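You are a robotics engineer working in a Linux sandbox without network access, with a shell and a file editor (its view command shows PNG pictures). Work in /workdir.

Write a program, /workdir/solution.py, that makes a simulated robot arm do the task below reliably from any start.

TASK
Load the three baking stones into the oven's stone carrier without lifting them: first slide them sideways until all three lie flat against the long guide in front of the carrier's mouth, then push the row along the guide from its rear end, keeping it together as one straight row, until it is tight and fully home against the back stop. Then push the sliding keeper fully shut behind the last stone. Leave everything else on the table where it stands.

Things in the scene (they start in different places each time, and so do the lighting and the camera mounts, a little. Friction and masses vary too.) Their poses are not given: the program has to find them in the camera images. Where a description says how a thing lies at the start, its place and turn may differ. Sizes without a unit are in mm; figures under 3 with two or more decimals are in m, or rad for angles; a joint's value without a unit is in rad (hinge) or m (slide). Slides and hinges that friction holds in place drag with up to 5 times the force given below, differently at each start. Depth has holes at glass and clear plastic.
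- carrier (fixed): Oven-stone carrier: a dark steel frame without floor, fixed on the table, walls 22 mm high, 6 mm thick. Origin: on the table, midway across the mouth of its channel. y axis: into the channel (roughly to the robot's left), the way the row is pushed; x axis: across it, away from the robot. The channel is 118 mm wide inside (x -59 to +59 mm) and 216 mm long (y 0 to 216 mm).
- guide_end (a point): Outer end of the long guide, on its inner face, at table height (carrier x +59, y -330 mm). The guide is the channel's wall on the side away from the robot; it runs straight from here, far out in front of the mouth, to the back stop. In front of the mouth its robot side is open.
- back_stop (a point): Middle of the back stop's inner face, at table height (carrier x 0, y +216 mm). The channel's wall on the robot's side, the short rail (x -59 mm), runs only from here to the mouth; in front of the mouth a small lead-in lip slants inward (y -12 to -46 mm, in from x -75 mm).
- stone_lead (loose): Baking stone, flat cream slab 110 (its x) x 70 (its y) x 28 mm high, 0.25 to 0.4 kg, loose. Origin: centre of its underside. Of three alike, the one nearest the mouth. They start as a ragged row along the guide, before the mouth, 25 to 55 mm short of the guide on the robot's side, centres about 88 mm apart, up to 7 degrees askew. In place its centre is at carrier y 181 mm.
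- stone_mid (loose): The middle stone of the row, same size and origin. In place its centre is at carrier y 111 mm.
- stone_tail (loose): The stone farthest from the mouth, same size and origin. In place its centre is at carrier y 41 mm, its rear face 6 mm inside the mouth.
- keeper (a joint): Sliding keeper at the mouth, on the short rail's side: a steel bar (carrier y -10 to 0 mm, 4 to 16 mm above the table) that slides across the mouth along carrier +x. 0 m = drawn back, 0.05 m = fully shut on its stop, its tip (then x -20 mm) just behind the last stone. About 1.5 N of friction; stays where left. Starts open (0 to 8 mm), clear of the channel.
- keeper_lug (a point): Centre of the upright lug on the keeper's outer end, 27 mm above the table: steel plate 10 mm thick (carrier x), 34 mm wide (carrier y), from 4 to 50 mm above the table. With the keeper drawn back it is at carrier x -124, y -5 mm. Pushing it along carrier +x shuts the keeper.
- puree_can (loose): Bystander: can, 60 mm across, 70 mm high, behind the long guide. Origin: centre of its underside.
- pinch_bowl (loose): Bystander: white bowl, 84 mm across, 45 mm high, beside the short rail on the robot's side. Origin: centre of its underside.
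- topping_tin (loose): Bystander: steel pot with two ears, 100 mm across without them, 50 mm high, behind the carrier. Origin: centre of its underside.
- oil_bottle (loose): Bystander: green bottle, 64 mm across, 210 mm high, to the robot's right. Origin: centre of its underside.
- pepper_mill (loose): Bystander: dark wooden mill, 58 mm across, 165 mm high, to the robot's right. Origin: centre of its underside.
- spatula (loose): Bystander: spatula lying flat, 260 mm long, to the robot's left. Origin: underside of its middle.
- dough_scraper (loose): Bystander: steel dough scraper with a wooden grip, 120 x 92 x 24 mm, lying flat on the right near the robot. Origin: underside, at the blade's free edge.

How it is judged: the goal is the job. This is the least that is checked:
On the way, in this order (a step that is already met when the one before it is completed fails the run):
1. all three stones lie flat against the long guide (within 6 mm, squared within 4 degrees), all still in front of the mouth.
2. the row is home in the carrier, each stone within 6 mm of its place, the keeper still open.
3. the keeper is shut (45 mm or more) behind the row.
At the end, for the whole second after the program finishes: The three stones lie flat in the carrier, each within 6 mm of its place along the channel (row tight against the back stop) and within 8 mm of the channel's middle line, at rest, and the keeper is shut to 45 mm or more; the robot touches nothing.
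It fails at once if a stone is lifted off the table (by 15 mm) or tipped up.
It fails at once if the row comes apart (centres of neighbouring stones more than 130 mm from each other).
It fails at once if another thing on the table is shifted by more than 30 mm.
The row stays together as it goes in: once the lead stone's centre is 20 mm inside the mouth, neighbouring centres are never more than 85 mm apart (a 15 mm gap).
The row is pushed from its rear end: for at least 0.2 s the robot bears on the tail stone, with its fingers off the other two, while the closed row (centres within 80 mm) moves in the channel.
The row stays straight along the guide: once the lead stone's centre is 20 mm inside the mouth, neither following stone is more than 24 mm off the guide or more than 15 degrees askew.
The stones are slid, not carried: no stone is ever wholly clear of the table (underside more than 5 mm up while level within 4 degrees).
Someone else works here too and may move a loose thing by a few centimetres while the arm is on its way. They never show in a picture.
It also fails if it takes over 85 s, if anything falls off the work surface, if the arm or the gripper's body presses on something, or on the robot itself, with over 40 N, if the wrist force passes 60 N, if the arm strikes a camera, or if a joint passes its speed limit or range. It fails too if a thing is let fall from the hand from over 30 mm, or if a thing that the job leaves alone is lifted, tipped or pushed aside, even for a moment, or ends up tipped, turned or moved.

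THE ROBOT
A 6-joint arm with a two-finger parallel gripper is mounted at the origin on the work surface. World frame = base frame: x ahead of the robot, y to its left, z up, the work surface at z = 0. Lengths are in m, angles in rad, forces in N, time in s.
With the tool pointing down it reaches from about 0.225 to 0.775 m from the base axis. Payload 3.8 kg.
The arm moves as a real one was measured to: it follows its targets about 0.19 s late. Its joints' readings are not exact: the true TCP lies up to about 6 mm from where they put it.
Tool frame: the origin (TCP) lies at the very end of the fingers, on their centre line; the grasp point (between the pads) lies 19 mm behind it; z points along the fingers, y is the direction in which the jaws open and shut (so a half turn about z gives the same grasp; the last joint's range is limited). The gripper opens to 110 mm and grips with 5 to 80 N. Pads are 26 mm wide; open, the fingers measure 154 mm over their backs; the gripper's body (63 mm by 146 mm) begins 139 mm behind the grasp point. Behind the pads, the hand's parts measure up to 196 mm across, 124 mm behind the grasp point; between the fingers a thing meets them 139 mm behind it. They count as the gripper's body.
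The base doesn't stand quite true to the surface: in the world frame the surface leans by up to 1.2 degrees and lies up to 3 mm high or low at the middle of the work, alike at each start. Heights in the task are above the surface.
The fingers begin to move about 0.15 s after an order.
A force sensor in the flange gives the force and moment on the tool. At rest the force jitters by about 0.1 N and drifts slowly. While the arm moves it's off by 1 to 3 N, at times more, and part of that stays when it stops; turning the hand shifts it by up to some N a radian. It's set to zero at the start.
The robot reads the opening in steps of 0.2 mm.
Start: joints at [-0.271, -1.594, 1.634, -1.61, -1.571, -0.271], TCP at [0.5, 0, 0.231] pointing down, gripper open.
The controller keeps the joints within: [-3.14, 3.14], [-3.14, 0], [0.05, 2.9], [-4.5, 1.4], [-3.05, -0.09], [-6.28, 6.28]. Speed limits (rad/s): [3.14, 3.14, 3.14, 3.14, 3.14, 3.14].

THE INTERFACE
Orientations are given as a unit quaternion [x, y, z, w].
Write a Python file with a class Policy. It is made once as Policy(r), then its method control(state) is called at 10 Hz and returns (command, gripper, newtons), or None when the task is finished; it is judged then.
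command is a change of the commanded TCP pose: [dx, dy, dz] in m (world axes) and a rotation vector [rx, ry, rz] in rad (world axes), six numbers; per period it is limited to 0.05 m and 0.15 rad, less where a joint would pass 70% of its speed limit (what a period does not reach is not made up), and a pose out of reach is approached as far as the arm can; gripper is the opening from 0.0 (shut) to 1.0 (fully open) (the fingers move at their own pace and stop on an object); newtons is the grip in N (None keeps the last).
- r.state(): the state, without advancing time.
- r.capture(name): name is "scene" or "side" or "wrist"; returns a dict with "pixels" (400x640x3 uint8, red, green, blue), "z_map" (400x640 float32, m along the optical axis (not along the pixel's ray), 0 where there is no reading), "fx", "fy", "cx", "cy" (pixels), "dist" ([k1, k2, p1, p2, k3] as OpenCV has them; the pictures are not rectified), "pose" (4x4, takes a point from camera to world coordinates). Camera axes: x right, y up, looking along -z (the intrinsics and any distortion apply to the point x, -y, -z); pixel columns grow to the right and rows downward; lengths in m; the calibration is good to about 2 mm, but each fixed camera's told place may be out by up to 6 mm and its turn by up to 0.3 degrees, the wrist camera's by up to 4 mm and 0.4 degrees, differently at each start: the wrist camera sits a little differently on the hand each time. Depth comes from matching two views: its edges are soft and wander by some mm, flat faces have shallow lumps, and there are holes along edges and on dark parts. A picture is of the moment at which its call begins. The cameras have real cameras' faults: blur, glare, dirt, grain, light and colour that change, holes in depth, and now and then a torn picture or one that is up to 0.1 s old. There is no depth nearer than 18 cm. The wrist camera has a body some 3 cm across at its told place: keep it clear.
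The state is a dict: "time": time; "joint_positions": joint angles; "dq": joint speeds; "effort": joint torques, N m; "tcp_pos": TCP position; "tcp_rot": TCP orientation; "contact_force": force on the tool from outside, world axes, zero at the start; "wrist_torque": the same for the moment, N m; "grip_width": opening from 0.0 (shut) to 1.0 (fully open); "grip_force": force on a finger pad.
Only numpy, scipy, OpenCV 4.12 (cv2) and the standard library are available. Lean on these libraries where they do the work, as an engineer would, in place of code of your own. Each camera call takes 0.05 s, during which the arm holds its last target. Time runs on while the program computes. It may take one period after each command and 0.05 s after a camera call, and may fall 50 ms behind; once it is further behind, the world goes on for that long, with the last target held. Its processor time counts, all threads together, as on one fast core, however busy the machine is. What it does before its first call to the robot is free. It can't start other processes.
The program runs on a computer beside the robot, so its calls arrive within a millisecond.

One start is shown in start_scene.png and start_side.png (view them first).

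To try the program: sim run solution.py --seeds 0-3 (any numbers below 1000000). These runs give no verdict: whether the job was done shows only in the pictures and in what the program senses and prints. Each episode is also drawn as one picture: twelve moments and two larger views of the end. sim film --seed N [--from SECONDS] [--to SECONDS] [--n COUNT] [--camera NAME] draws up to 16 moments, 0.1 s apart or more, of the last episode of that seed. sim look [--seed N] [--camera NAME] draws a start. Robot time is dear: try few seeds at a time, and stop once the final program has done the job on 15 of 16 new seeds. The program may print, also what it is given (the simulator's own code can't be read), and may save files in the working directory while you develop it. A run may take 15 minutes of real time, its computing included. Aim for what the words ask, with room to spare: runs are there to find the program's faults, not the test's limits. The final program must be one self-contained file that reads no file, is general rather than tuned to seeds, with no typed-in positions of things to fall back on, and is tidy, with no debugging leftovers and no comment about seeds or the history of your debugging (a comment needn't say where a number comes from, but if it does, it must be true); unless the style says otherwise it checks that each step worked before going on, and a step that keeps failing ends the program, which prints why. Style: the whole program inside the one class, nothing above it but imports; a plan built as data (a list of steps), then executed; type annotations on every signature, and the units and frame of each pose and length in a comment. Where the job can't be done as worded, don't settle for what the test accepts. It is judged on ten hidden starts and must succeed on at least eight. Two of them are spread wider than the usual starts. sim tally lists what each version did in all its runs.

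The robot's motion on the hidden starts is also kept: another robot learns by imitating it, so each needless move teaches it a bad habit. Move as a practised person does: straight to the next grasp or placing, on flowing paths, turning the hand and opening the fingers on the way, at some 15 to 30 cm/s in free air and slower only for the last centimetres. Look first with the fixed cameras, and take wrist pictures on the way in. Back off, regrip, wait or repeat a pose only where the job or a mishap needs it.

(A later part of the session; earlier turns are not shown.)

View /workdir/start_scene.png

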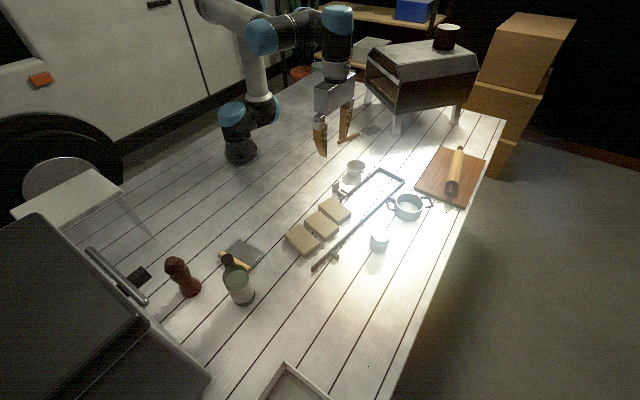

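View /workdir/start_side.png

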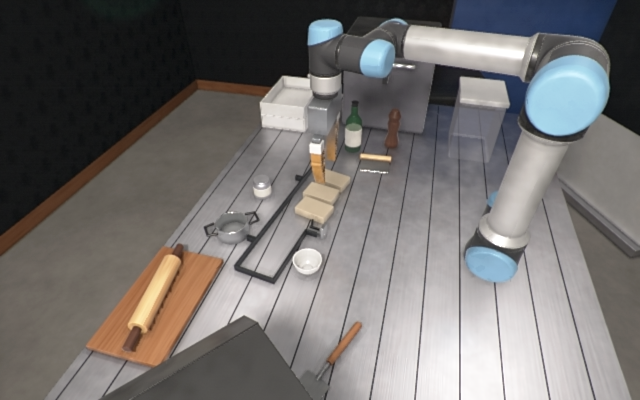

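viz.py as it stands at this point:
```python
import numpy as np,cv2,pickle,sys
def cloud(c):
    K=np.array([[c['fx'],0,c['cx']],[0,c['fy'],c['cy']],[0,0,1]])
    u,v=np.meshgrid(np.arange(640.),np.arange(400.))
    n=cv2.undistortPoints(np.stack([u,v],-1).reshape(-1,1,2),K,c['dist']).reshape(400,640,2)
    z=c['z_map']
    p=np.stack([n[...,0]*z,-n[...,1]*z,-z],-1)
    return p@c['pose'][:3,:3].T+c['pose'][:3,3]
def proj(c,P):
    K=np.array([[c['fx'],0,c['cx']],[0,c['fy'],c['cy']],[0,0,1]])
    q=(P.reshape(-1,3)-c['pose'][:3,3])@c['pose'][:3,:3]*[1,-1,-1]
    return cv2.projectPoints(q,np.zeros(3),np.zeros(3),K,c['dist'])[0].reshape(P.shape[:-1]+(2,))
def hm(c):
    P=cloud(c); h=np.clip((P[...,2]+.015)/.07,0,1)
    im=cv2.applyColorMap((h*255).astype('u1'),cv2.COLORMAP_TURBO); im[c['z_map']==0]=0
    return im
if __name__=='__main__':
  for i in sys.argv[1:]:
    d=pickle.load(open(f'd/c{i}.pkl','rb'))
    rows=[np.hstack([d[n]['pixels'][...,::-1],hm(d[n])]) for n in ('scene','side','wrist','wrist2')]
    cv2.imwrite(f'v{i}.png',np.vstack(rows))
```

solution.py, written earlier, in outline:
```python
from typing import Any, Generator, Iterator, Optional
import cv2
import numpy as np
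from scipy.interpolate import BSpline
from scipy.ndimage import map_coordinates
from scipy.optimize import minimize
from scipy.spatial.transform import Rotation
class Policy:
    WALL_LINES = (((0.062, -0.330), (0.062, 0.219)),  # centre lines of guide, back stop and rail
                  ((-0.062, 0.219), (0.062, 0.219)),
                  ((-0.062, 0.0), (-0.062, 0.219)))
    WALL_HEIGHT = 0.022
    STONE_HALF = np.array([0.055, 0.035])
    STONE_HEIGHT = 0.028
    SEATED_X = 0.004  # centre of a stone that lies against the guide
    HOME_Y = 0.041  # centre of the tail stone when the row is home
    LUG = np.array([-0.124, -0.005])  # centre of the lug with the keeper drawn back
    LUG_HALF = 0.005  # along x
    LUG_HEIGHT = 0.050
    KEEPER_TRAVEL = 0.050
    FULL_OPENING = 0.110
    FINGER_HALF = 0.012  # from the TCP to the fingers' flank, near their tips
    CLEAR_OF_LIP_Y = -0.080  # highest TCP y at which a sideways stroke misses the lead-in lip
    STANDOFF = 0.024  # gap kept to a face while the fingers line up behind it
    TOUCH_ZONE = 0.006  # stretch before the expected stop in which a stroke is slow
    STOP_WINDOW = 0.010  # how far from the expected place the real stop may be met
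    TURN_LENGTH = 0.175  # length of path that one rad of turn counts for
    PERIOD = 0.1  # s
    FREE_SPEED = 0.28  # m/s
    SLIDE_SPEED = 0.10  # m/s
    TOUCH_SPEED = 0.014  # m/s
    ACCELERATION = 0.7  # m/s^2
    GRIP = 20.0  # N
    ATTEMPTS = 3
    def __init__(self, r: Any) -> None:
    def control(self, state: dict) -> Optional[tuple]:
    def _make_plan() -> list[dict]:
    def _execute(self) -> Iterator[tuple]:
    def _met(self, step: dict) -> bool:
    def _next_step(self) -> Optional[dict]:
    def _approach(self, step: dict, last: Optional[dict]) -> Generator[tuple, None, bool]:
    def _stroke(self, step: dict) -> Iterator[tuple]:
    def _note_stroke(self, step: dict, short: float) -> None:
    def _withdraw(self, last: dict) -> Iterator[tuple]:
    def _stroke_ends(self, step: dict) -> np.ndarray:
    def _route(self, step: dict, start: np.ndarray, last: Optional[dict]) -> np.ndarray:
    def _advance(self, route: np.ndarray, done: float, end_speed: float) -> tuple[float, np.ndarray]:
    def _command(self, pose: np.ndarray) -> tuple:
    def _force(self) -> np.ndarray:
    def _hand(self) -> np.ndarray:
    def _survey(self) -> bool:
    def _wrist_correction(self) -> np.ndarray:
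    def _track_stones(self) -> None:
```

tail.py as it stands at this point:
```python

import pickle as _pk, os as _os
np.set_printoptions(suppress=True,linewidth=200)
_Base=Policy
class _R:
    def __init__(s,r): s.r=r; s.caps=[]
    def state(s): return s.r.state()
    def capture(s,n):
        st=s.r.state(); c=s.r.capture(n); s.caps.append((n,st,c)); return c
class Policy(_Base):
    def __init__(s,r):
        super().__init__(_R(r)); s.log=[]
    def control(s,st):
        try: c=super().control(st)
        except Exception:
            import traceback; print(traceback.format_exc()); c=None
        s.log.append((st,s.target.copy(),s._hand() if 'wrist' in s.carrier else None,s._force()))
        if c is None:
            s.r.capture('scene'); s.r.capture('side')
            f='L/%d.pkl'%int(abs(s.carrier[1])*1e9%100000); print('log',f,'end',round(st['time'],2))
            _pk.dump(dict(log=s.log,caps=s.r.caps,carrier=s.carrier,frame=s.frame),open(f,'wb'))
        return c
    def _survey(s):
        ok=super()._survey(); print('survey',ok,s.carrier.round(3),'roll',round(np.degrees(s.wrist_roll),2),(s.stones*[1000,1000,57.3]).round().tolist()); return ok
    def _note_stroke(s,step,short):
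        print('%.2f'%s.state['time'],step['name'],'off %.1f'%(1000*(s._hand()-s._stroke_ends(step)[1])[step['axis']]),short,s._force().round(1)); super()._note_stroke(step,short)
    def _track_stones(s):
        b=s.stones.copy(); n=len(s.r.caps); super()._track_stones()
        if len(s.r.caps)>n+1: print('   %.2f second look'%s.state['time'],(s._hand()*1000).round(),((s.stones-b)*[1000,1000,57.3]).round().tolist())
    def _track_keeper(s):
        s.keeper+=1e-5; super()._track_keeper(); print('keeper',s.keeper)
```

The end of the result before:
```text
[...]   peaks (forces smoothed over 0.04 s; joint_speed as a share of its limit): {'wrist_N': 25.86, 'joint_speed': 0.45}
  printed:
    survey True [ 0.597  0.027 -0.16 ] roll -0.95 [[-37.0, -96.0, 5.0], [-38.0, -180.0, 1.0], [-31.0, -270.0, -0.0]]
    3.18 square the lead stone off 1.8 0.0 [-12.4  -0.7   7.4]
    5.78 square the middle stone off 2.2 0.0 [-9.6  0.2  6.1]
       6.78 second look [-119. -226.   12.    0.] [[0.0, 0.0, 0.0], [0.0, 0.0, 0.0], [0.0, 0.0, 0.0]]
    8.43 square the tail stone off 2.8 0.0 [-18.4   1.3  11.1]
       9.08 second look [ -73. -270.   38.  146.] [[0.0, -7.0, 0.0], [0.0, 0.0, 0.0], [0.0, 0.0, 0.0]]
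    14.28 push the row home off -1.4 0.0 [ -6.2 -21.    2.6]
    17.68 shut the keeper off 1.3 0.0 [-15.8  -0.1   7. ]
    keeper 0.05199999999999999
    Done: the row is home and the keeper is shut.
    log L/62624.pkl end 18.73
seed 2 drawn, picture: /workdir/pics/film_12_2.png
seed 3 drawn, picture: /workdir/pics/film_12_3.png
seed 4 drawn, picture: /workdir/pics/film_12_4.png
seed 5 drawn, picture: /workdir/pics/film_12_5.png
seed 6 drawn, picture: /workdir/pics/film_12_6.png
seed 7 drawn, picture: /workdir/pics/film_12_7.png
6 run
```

```bash
cd /workdir; cat > cmp.py <<'E'
from viz import *
from solution import Policy
rows=[]
for i in sys.argv[1:]:
    d=pickle.load(open('L/%s.pkl'%i,'rb')); T=d['frame']
    c0=d['caps'][0][2]; c1=d['caps'][-2][2]; s0=d['caps'][1][2]; s1=d['caps'][-1][2]
    def top(c,lv):
        X,Y=np.meshgrid(np.arange(.30,-.36,-.002),np.arange(.36,-.68,-.002),indexing='ij')
        P=np.stack([X,Y,X*0+lv],-1)@T[:3,:3].T+T[:3,3]
        uv=proj(c,P).astype('f4'); return cv2.remap(c['pixels'][...,::-1],uv[...,0],uv[...,1],cv2.INTER_LINEAR)
    a,b=top(c0,.02),top(c1,.02)
    g=np.dstack([b[...,1],b[...,1],a[...,1]])
    H=np.array([h for _,_,h,_ in d['log']])
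    cv2.polylines(g,[np.c_[(.36-H[:,1])/.002,(.3-H[:,0])/.002].astype('i4')],False,(0,255,0),1)
    cv2.putText(g,i,(5,20),0,.6,(0,255,255),2)
    rows.append(np.hstack([g,top(s1,.028)]))
    P=np.vstack([cloud(c)[c['z_map']>0] for c in (c0,s0)]); Q=(P-T[:3,3])@T[:3,:3]
    out=[]
    for lo,hi in ((.015,.05),(.05,.13),(.13,.23)):
        q=Q[(Q[:,2]>lo)&(Q[:,2]<hi)&(Q[:,1]<-.345)&(Q[:,1]>-.7)&(Q[:,0]<.04)&(Q[:,0]>-.3)]
        D=np.linalg.norm(q[:,None,:2]-H[None,:,:2],axis=2).min(1); k=np.argsort(D)[8]
        out.append((round(D[k]*1000),(q[k]*1000).round().tolist()))
    print(i,out)
while len(rows)%2: rows.append(rows[0]*0)
cv2.imwrite('z.png',np.vstack([np.hstack(rows[i:i+2]) for i in range(0,len(rows),2)]))
E
python3 cmp.py 000 001 51980 38703 66246 47677 49212 62624
```

View /workdir/z.png

```text
000 [(204, [-155.0, -473.0, 16.0]), (237, [5.0, -574.0, 70.0]), (241, [-20.0, -577.0, 200.0])]
001 [(152, [-87.0, -467.0, 16.0]), (166, [33.0, -503.0, 62.0]), (198, [39.0, -535.0, 210.0])]
Traceback (most recent call last):
  File "/workdir/cmp.py", line 14, in <module>
    cv2.polylines(g,[np.c_[(.36-H[:,1])/.002,(.3-H[:,0])/.002].astype('i4')],False,(0,255,0),1)
                                ~^^^^^
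IndexError: too many indices for array: array is 1-dimensional, but 2 were indexed
```

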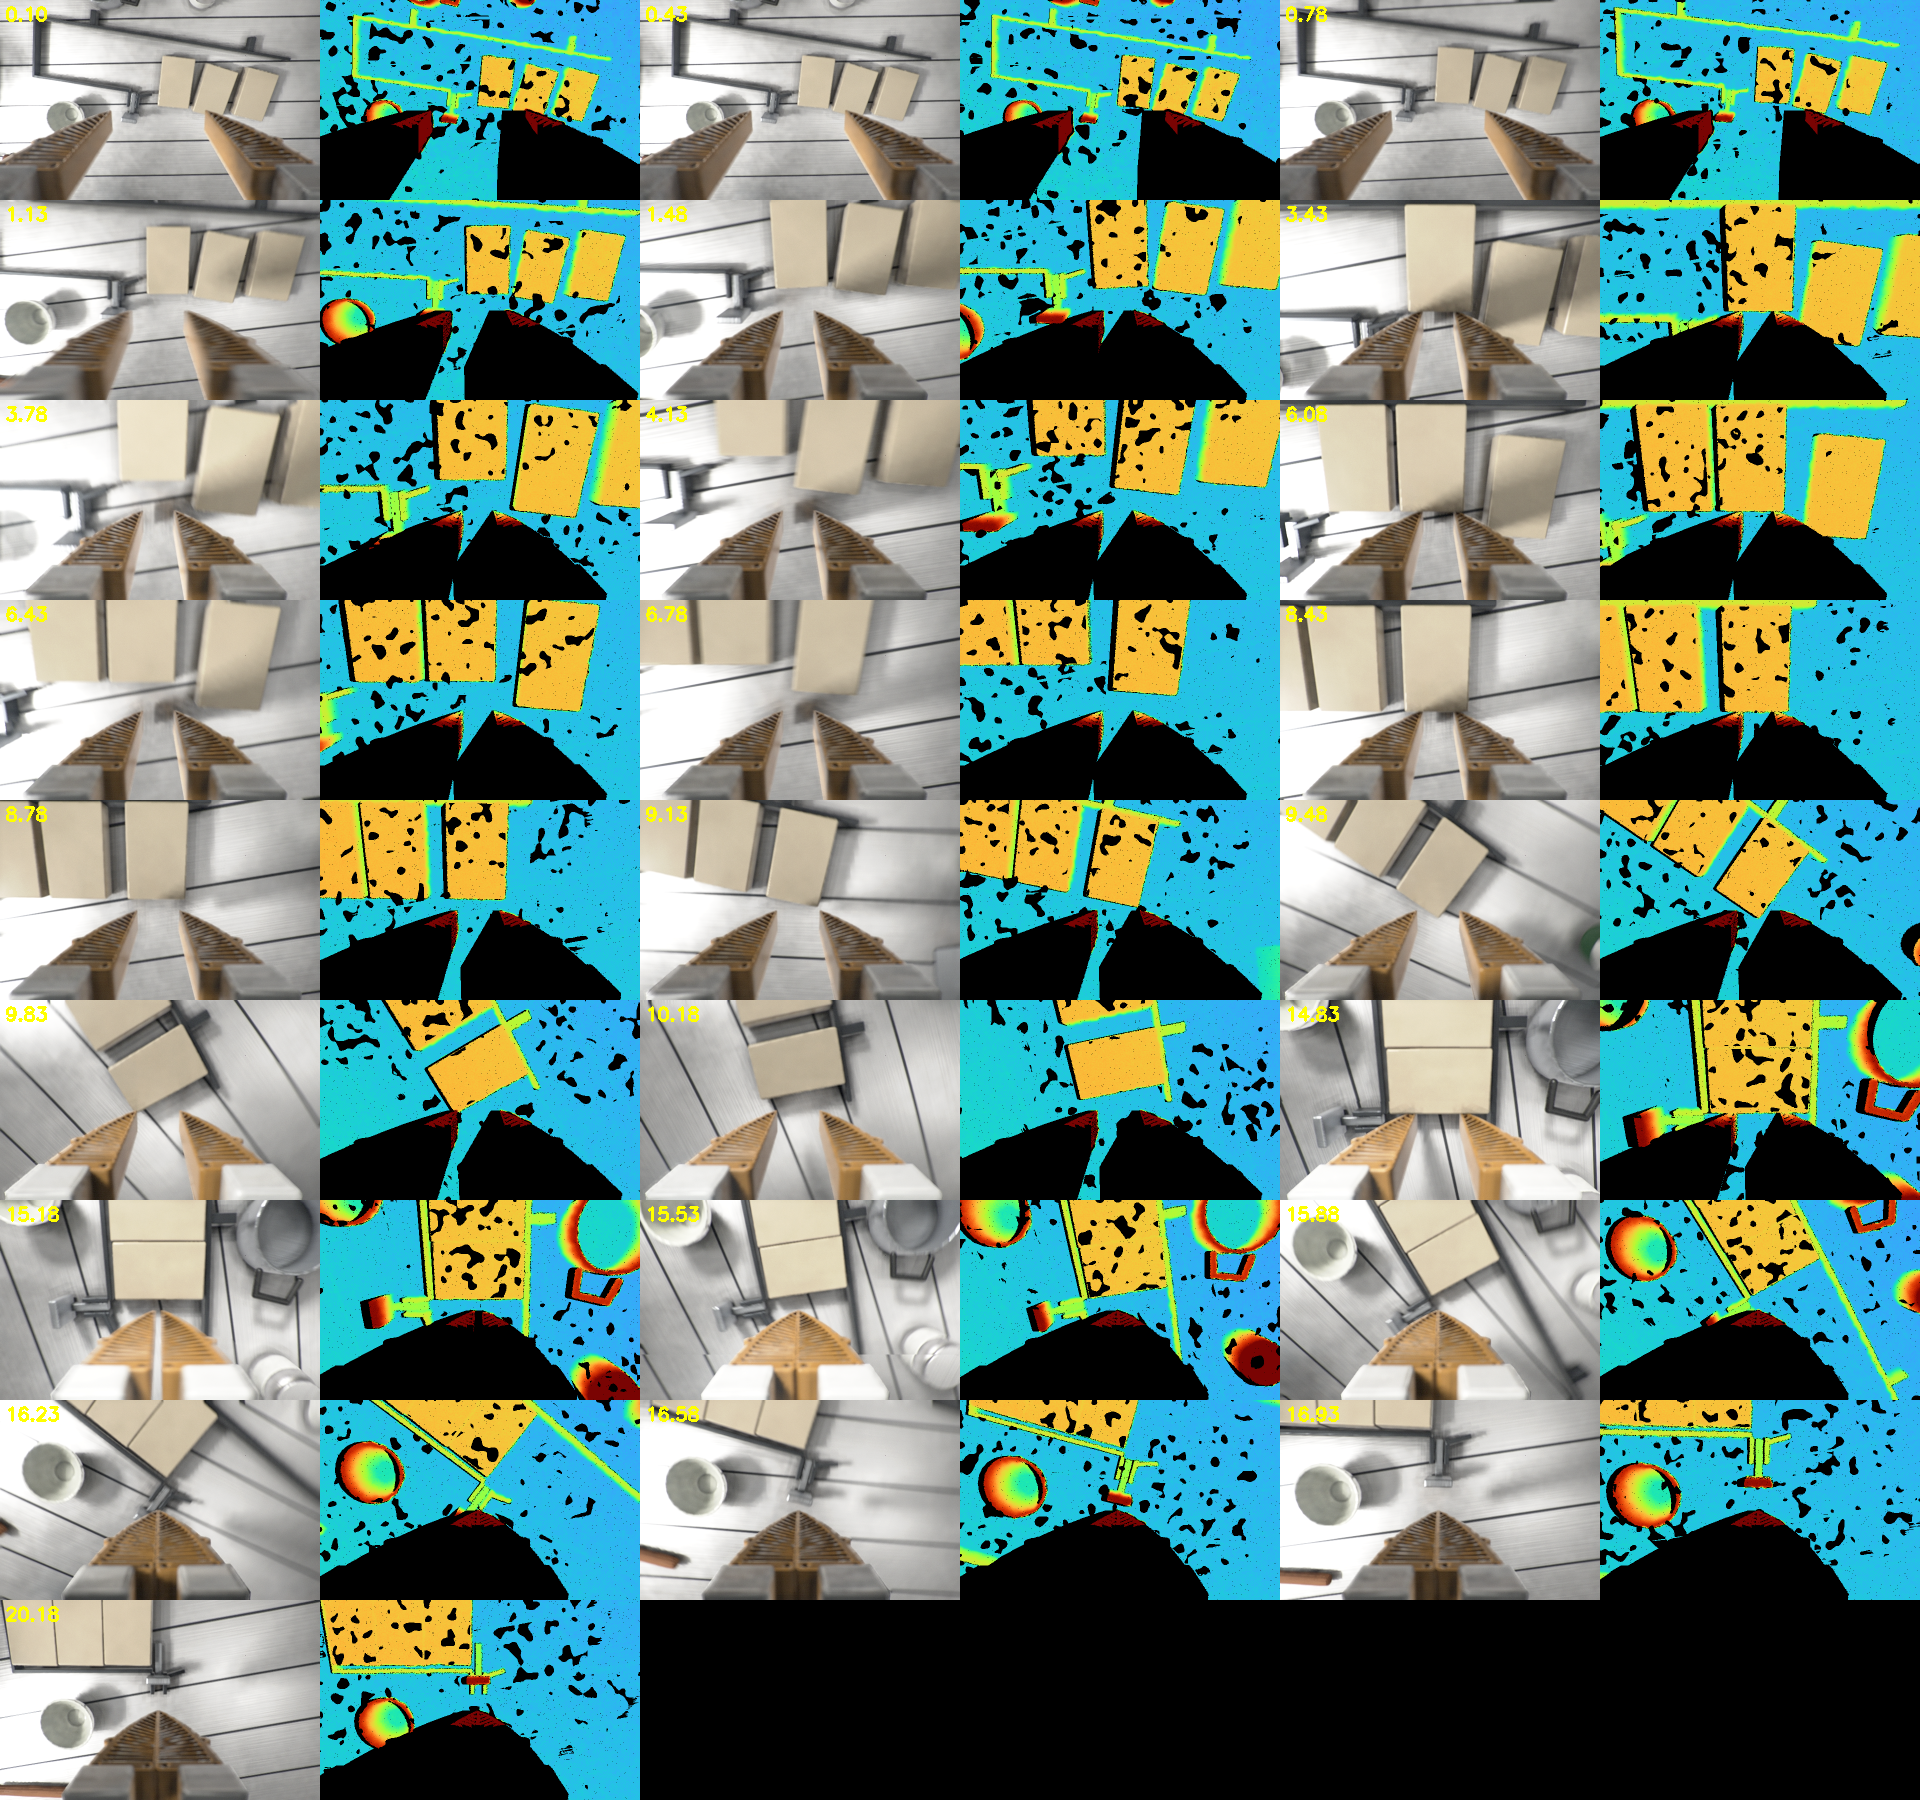

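```bash
cd /workdir; sed -i "s/s._hand() if 'wrist' in s.carrier else None/s._hand()/" tail.py
sed -i "s/H=np.array(\[h for _,_,h,_ in d\['log'\]\])/H=(np.array([l[0]['tcp_pos'] for l in d['log']])-T[:3,3])@T[:3,:3]/" cmp.py; python3 cmp.py 000 001 51980 38703 66246 47677 49212 62624; python3 - <<'E'
import pickle,numpy as np
np.set_printoptions(suppress=True,linewidth=200)
d=pickle.load(open('L/47677.pkl','rb'));T=d['frame'];L=d['log']
for a,b in zip(L,L[1:]):
    st=b[0];v=np.linalg.norm(st['tcp_pos']-a[0]['tcp_pos'])/(st['time']-a[0]['time'])
    print('%5.2f'%st['time'],(b[1]*1000).round(),((st['tcp_pos']-T[:3,3])@T[:3,:3]*1000).round(),round(v*1000),b[3].round(1))
E
```

View /workdir/z.png

```text
000 [(204, [-155.0, -473.0, 16.0]), (237, [5.0, -574.0, 70.0]), (241, [-20.0, -577.0, 200.0])]
001 [(152, [-87.0, -467.0, 16.0]), (166, [33.0, -503.0, 62.0]), (198, [39.0, -535.0, 210.0])]
51980 [(157, [-91.0, -465.0, 18.0]), (201, [-68.0, -525.0, 92.0]), (208, [-1.0, -544.0, 190.0])]
38703 [(97, [-28.0, -431.0, 17.0]), (130, [-89.0, -435.0, 64.0]), (151, [-88.0, -462.0, 207.0])]
66246 [(34, [-30.0, -358.0, 15.0]), (249, [-78.0, -574.0, 118.0]), (247, [-75.0, -573.0, 149.0])]
47677 [(147, [-194.0, -383.0, 18.0]), (161, [-24.0, -495.0, 69.0]), (196, [-25.0, -530.0, 186.0])]
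49212 [(63, [-2.0, -404.0, 17.0]), (159, [-32.0, -497.0, 93.0]), (192, [-38.0, -530.0, 177.0])]
62624 [(41, [37.0, -355.0, 22.0]), (129, [18.0, -465.0, 85.0]), (152, [6.0, -490.0, 169.0])]
 0.35 [-95. -45. 214.  35.] [-91. -40. 228.] 1 [0.1 0.3 0.4]
 0.45 [-100.  -50.  197.   31.] [-91. -41. 225.] 24 [0.1 0.4 1.3]
 0.55 [-107.  -58.  174.   26.] [-93. -43. 219.] 70 [0.1 0.5 1.3]
 0.65 [-115.  -66.  149.   20.] [-97. -47. 207.] 132 [0.8 0.5 1.7]
 0.75 [-122.  -74.  123.   14.] [-102.  -53.  189.] 197 [0.3 0.5 0.8]
 0.90 [-129.  -82.   97.    8.] [-111.  -63.  159.] 218 [ 0.6 -0.   0.4]
 1.00 [-135.  -88.   70.    3.] [-116.  -69.  139.] 217 [-0.4  0.7  2.1]
 1.15 [-139.  -93.   48.    0.] [-125.  -79.  108.] 226 [ 0.2 -0.2  2. ]
 1.25 [-137.  -93.   30.    0.] [-130.  -84.   87.] 218 [-0.7 -0.1  1.1]
 1.40 [-127.  -93.   18.    0.] [-136.  -90.   58.] 204 [ 0.1 -1.2  0.2]
 1.55 [-109.  -93.   13.    0.] [-136.  -92.   37.] 139 [-0.5  0.   0.2]
 1.65 [-97. -93.  12.   0.] [-131.  -93.   27.] 118 [-0.9  0.4 -0.7]
 1.80 [-87. -93.  12.   0.] [-115.  -93.   17.] 125 [-0.1 -0.5 -0.6]
 1.90 [-77. -93.  12.   0.] [-105.  -93.   14.] 102 [ 0.  -0.2  0.1]
 2.00 [-70. -92.  12.   0.] [-95. -93.  13.] 101 [-0.  -0.2  0.2]
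 2.10 [-68. -92.  12.   0.] [-86. -93.  12.] 98 [-0.3 -0.4  0.9]
 2.20 [-67. -92.  12.   0.] [-77. -93.  12.] 86 [-0.7  0.2  0.3]
 2.30 [-66. -92.  12.   0.] [-72. -92.  12.] 51 [-0.6 -0.5  1. ]
 2.40 [-64. -92.  12.   0.] [-69. -92.  12.] 28 [-1.1 -0.9  1.1]
 2.50 [-63. -92.  12.   0.] [-67. -92.  12.] 19 [-0.9 -0.1  1.1]
 2.60 [-69. -92.  12.   0.] [-66. -92.  12.] 11 [-9.8 -1.1  6. ]
 2.70 [-73. -92.  12.   0.] [-66. -92.  12.] 3 [-13.8  -1.6   8. ]
 2.85 [-84. -93.  12.   0.] [-68. -92.  12.] 12 [ 0.4 -0.1  0.2]
 2.95 [-102.  -96.   12.    0.] [-71. -92.  12.] 34 [1.7 0.1 0.1]
 3.05 [-121. -107.   12.    0.] [-78. -93.  12.] 75 [ 1.5 -0.1 -0.6]
 3.20 [-131. -123.   12.    0.] [-96. -96.  12.] 117 [1.8 0.2 0.6]
 3.35 [-132. -147.   12.    0.] [-114. -104.   12.] 133 [0.5 1.1 0.4]
 3.50 [-129. -168.   12.    0.] [-126. -119.   12.] 125 [-0.3  0.8 -0.6]
 3.60 [-120. -179.   12.    0.] [-129. -134.   12.] 152 [-1.   1.4 -0.3]
 3.75 [-115. -180.   12.    0.] [-129. -158.   12.] 164 [-0.4 -0.8 -0.1]
 3.90 [-105. -180.   12.    0.] [-123. -173.   12.] 108 [ 0.  -0.2 -0.9]
 4.00 [ -95. -179.   12.    0.] [-118. -177.   12.] 64 [ 0.1 -0.3 -0.2]
 4.10 [ -85. -179.   12.    0.] [-111. -179.   12.] 73 [ 0.1 -0.1  0.3]
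 4.20 [ -75. -178.   12.    0.] [-102. -179.   12.] 90 [-0.9 -0.3 -0.1]
 4.30 [ -69. -178.   12.    0.] [ -92. -179.   12.] 96 [-1.8 -0.3  0.6]
 4.40 [ -68. -178.   12.    0.] [ -83. -179.   12.] 96 [ 0.7 -0.1  0.4]
 4.50 [ -66. -178.   12.    0.] [ -75. -179.   12.] 76 [-0.   0.1  0.2]
 4.60 [ -65. -178.   12.    0.] [ -71. -178.   12.] 45 [-0.3 -0.4  0.5]
 4.70 [ -63. -178.   12.    0.] [ -68. -178.   12.] 26 [-0.6 -0.4  0.7]
 4.80 [ -62. -178.   12.    0.] [ -66. -178.   12.] 18 [-4.  -0.8  1.2]
 4.90 [ -69. -178.   12.    0.] [ -66. -178.   12.] 5 [-16.3  -0.9   9.5]
 5.00 [ -73. -178.   12.    0.] [ -66. -178.   12.] 3 [-19.9  -1.3  11.9]
 5.20 [ -84. -179.   12.    0.] [ -68. -178.   12.] 11 [0.3 0.  0.2]
 5.30 [-102. -182.   12.    0.] [ -71. -178.   12.] 32 [ 1.7 -0.3 -0.7]
 5.40 [-120. -193.   12.    0.] [ -78. -179.   12.] 74 [ 1.7  0.4 -0.8]
 5.60 [-128. -210.   12.    0.] [ -98. -182.   12.] 102 [ 2.2  0.6 -0.4]
 5.75 [-129. -233.   12.    0.] [-114. -191.   12.] 115 [0.6 1.6 0. ]
 5.90 [-124. -253.   12.    0.] [-124. -205.   12.] 119 [-0.3  1.1  0.3]
 6.00 [-115. -262.   12.    0.] [-126. -220.   12.] 150 [-0.2  0.2 -0.1]
 6.15 [-111. -262.   12.    0.] [-124. -244.   12.] 158 [-0.5 -0.3  0. ]
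 6.30 [-101. -263.   12.    0.] [-118. -257.   12.] 97 [-0.3 -0.7 -0.2]
 6.40 [ -91. -264.   12.    0.] [-114. -260.   12.] 53 [-0.6  0.1 -0.4]
 6.50 [ -81. -265.   12.    0.] [-107. -262.   12.] 69 [-4.1  0.   0.3]
 6.60 [ -72. -266.   12.    0.] [ -98. -263.   12.] 87 [-0.9  0.  -0.9]
 6.70 [ -69. -267.   12.    0.] [ -89. -264.   12.] 96 [-0.6  0.6  1. ]
 6.80 [ -68. -267.   12.    0.] [ -80. -265.   12.] 92 [-0.5 -0.5 -0.2]
 6.90 [ -66. -267.   12.    0.] [ -74. -266.   12.] 63 [-0.7  0.1 -0.1]
 7.00 [ -65. -267.   12.    0.] [ -70. -266.   12.] 36 [-0.6  0.2  0.3]
 7.10 [ -63. -267.   12.    0.] [ -68. -267.   12.] 22 [-0.9 -0.2  0.5]
 7.20 [ -62. -267.   12.    0.] [ -66. -267.   12.] 16 [-5.8 -0.   2.6]
 7.30 [ -69. -267.   12.    0.] [ -66. -267.   12.] 6 [-16.9  -0.1  10.3]
 7.40 [ -72. -267.   15.    3.] [ -66. -267.   12.] 3 [-20.3   0.9  12.9]
 7.60 [ -77. -267.   23.   32.] [ -68. -267.   12.] 11 [ 0.4 -0.2 -0.8]
 7.70 [ -80. -267.   35.  107.] [ -70. -267.   14.] 29 [ 0.7 -0.7 -0.9]
 7.80 [ -80. -268.   46.  205.] [ -74. -267.   19.] 63 [ 0.3 -0.  -0.5]
 7.90 [ -74. -273.   53.  332.] [ -77. -267.   27.] 93 [ 0.6  0.2 -0.4]
 8.00 [ -65. -281.   57.  475.] [ -79. -268.   38.] 102 [ 0.1  0.5 -0.8]
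 8.15 [ -55. -290.   59.  615.] [ -75. -272.   49.] 84 [-0.5 -0.4  0.1]
 8.25 [ -45. -299.   60.  753.] [ -70. -277.   54.] 85 [-0.6  1.3  0.2]
 8.35 [ -34. -309.   60.  890.] [ -62. -284.   57.] 113 [-0.3 -0.   0.1]
 8.45 [ -23. -318.   59. 1027.] [ -52. -292.   59.] 130 [-0.4 -0.1 -0.2]
 8.55 [ -13. -327.   55. 1167.] [ -42. -301.   60.] 139 [-0.3  0.2 -0.1]
 8.65 [  -4. -334.   49. 1304.] [ -31. -311.   59.] 141 [-0.2 -0.5  0.1]
 8.80 [  -0. -338.   39. 1404.] [ -18. -323.   56.] 121 [-0.5 -0.7  0.6]
 8.90 [   0. -337.   25. 1474.] [ -10. -329.   53.] 105 [-0.5 -1.8  1. ]
 9.00 [   0. -330.   14. 1524.] [  -5. -334.   45.] 107 [-1.  -2.8  1. ]
 9.15 [   0. -320.   12. 1536.] [  -1. -336.   30.] 101 [-0.9 -2.9  1.3]
 9.25 [   0. -310.   12. 1536.] [  -0. -333.   22.] 91 [-1.  -3.1  0.1]
 9.35 [   0. -300.   12. 1536.] [  -0. -326.   16.] 90 [-0.2 -2.4  0. ]
 9.45 [   0. -290.   12. 1536.] [  -0. -317.   13.] 90 [-1.5 -3.1  0.1]
 9.55 [   0. -280.   12. 1536.] [   0. -308.   13.] 96 [-1.5 -3.7 -0. ]
 9.65 [   0. -270.   12. 1536.] [   0. -298.   12.] 98 [-0.  -3.7  1. ]
 9.75 [   1. -260.   12. 1536.] [   0. -288.   12.] 99 [-1.6 -5.1  0.7]
 9.85 [   1. -250.   12. 1536.] [   0. -278.   12.] 99 [-2.1 -7.2  0.4]
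 9.95 [   1. -240.   12. 1536.] [   1. -268.   12.] 100 [-1.5 -5.3  0. ]
10.05 [   1. -230.   12. 1536.] [   1. -258.   12.] 100 [-1.5 -5.2  0.8]
10.15 [   1. -220.   12. 1536.] [   1. -248.   12.] 100 [-1.4 -5.4  0.4]
10.25 [   1. -210.   12. 1536.] [   1. -238.   12.] 100 [-2.2 -6.2 -0. ]
10.35 [   1. -200.   12. 1536.] [   1. -228.   12.] 100 [-2.9 -5.2  0.8]
10.45 [   1. -190.   12. 1536.] [   1. -218.   12.] 100 [-3.  -5.   0.5]
10.55 [   1. -180.   12. 1536.] [   1. -208.   12.] 100 [-2.6 -5.7  0.6]
10.65 [   1. -170.   12. 1536.] [   1. -198.   12.] 100 [-2.7 -5.3  0.1]
10.75 [   2. -160.   12. 1536.] [   1. -188.   12.] 100 [-2.4 -5.4  0.6]
10.85 [   2. -150.   12. 1536.] [   1. -178.   12.] 100 [-2.5 -5.9  1.2]
10.95 [   2. -140.   12. 1536.] [   1. -168.   12.] 100 [-2.3 -5.5  1.1]
11.05 [   2. -130.   12. 1536.] [   2. -158.   12.] 100 [-2.1 -5.6  1.6]
11.15 [   2. -120.   12. 1536.] [   2. -148.   12.] 100 [-2.2 -5.6  0.5]
11.25 [   2. -110.   12. 1536.] [   2. -138.   12.] 100 [-2.6 -5.5  1.1]
11.35 [   2. -100.   12. 1536.] [   2. -128.   12.] 100 [-2.2 -5.7  0.8]
11.45 [   2.  -90.   12. 1536.] [   2. -118.   12.] 100 [-3.  -5.7  1.3]
11.55 [   2.  -80.   12. 1536.] [   2. -108.   12.] 100 [-2.3 -6.1  1.3]
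11.65 [   2.  -70.   12. 1536.] [  2. -98.  12.] 100 [-1.9 -5.8  1.5]
11.75 [   2.  -60.   12. 1536.] [  2. -88.  12.] 100 [-3.4 -6.4  0.4]
11.85 [   3.  -50.   12. 1536.] [  2. -78.  12.] 100 [-2.4 -6.2  1.7]
11.95 [   3.  -40.   12. 1536.] [  2. -68.  12.] 100 [-2.7 -5.9  1. ]
12.05 [   3.  -30.   12. 1536.] [  3. -58.  12.] 100 [-2.4 -5.6  1.3]
12.15 [   3.  -20.   12. 1536.] [  3. -48.  12.] 100 [-2.6 -6.   2. ]
12.25 [   3.  -13.   12. 1536.] [  3. -38.  12.] 100 [-2.1 -5.9  1.4]
12.35 [   3.  -11.   12. 1536.] [  3. -29.  12.] 99 [-2.4 -5.   1.3]
12.45 [   3.  -10.   12. 1536.] [  3. -20.  12.] 86 [-1.8 -4.8  0.3]
12.55 [   3.   -8.   12. 1536.] [  3. -15.  12.] 51 [-2.5 -5.5  0.7]
12.65 [   3.   -7.   12. 1536.] [  3. -12.  12.] 28 [-2.2 -6.   1.4]
12.75 [   3.   -6.   12. 1536.] [  3. -10.  12.] 19 [-2.6 -5.7  1.2]
12.85 [   3.   -4.   12. 1536.] [ 3. -9. 12.] 16 [-2.5 -5.8  1.5]
12.95 [   3.   -3.   12. 1536.] [ 3. -7. 12.] 15 [-2.5 -5.9  1.1]
13.05 [   3.   -1.   12. 1536.] [ 3. -6. 12.] 14 [-2.5 -5.7  1.2]
13.15 [   3.   -0.   12. 1536.] [ 3. -4. 12.] 14 [-2.9 -8.   1.1]
13.25 [   3.    1.   12. 1536.] [ 3. -4. 12.] 4 [ -3.2 -15.7   1. ]
13.35 [   3.   -7.   12. 1536.] [ 3. -4. 12.] 4 [ -3.5 -22.2   1. ]
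13.45 [   3.   -9.   15. 1533.] [ 3. -4. 12.] 0 [ -3.9 -24.    1. ]
13.60 [   3.  -14.   24. 1509.] [ 3. -5. 12.] 9 [-1.  -2.  -0.4]
13.70 [   3.  -18.   39. 1451.] [ 3. -7. 14.] 30 [-0.9 -2.  -1.4]
13.80 [   3.  -19.   56. 1371.] [  3. -11.  19.] 66 [-1.  -2.2 -1.2]
13.90 [  -3.  -18.   68. 1279.] [  3. -15.  30.] 110 [-0.7 -2.1 -1. ]
14.00 [ -16.  -17.   76. 1155.] [  3. -17.  44.] 141 [-0.1 -2.1  0.4]
14.10 [ -33.  -16.   81. 1031.] [ -0. -18.  57.] 139 [-1.  -1.1  0.2]
14.20 [-51. -14.  84. 911.] [ -9. -18.  68.] 140 [ 0.3 -1.4  0.1]
14.35 [-70. -13.  85. 793.] [-27. -16.  78.] 137 [ 0.2 -1.8 -0.5]
14.45 [-90. -11.  85. 678.] [-40. -15.  82.] 141 [ 0.2 -1.3  0.4]
14.55 [-109.  -10.   84.  561.] [-57. -14.  84.] 169 [-0.4 -1.8  0.9]
14.65 [-127.   -8.   82.  442.] [-75. -12.  85.] 184 [ 0.3 -0.7  0.6]
14.75 [-145.   -7.   78.  320.] [-94. -11.  85.] 189 [-0.1 -0.3  0.3]
14.85 [-159.   -5.   71.  203.] [-113.   -9.   84.] 188 [-0.2 -1.4  0.8]
14.95 [-165.   -5.   60.  122.] [-131.   -8.   81.] 182 [ 0.1 -0.5  0.2]
15.05 [-164.   -5.   46.   61.] [-146.   -7.   75.] 166 [-1.   0.6  0.9]
15.15 [-157.   -5.   35.   12.] [-157.   -6.   67.] 135 [-0.5  0.4  1. ]
15.25 [-147.   -5.   32.    0.] [-161.   -5.   55.] 120 [-1.8 -0.2  0.8]
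15.35 [-137.   -5.   32.    0.] [-159.   -5.   44.] 113 [-0.5 -0.2 -1.3]
15.45 [-127.   -5.   32.    0.] [-153.   -5.   37.] 94 [-0.3 -0.4 -0.5]
15.55 [-117.   -5.   32.    0.] [-144.   -5.   34.] 91 [-0.4  0.1 -0.6]
15.65 [-107.   -5.   32.    0.] [-135.   -5.   33.] 93 [-2.6 -0.7  1.2]
15.75 [-99.  -5.  32.   0.] [-125.   -5.   32.] 98 [-3.3  0.1  1. ]
15.85 [-97.  -5.  32.   0.] [-115.   -5.   32.] 98 [-2.2 -0.4  1. ]
15.95 [-96.  -5.  32.   0.] [-106.   -5.   32.] 88 [-2.6  0.2  0.8]
16.05 [-94.  -5.  32.   0.] [-101.   -5.   32.] 54 [-2.4 -0.2  0.8]
16.15 [-93.  -5.  32.   0.] [-98.  -5.  32.] 30 [-2.5 -0.9  1.3]
16.25 [-91.  -5.  32.   0.] [-96.  -5.  32.] 20 [-2.5 -0.7  0.8]
16.35 [-90.  -5.  32.   0.] [-94.  -5.  32.] 16 [-2.5 -0.6  1.2]
16.45 [-97.  -5.  32.   0.] [-94.  -5.  32.] 7 [-13.7  -0.7   6. ]
16.55 [-101.   -5.   33.    0.] [-94.  -5.  31.] 3 [-16.7  -0.9   7.3]
16.70 [-109.   -5.   40.    0.] [-95.  -5.  32.] 11 [ 0.4 -0.2 -0. ]
16.80 [-114.   -5.   57.    0.] [-99.  -5.  33.] 35 [ 0.2 -0.4 -0.2]
16.90 [-116.   -5.   76.    0.] [-104.   -5.   37.] 70 [ 0.6 -0.2 -1.4]
17.00 [-117.   -5.   87.    0.] [-110.   -5.   48.] 121 [ 0.5  0.3 -0.1]
17.10 [-117.   -5.   90.    0.] [-113.   -5.   63.] 154 [ 0.8 -0.3  0.3]
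17.20 [-117.   -5.   90.    0.] [-115.   -5.   76.] 135 [ 0.5 -0.3  0.2]
17.30 [-117.   -5.   90.    0.] [-116.   -5.   84.] 83 [ 0.4 -0.4  1.3]
17.40 [-117.   -5.   90.    0.] [-116.   -5.   88.] 36 [-0.1 -0.2  0.3]
17.50 [-117.   -5.   90.    0.] [-117.   -5.   89.] 13 [ 0.3 -0.2 -0.3]
```

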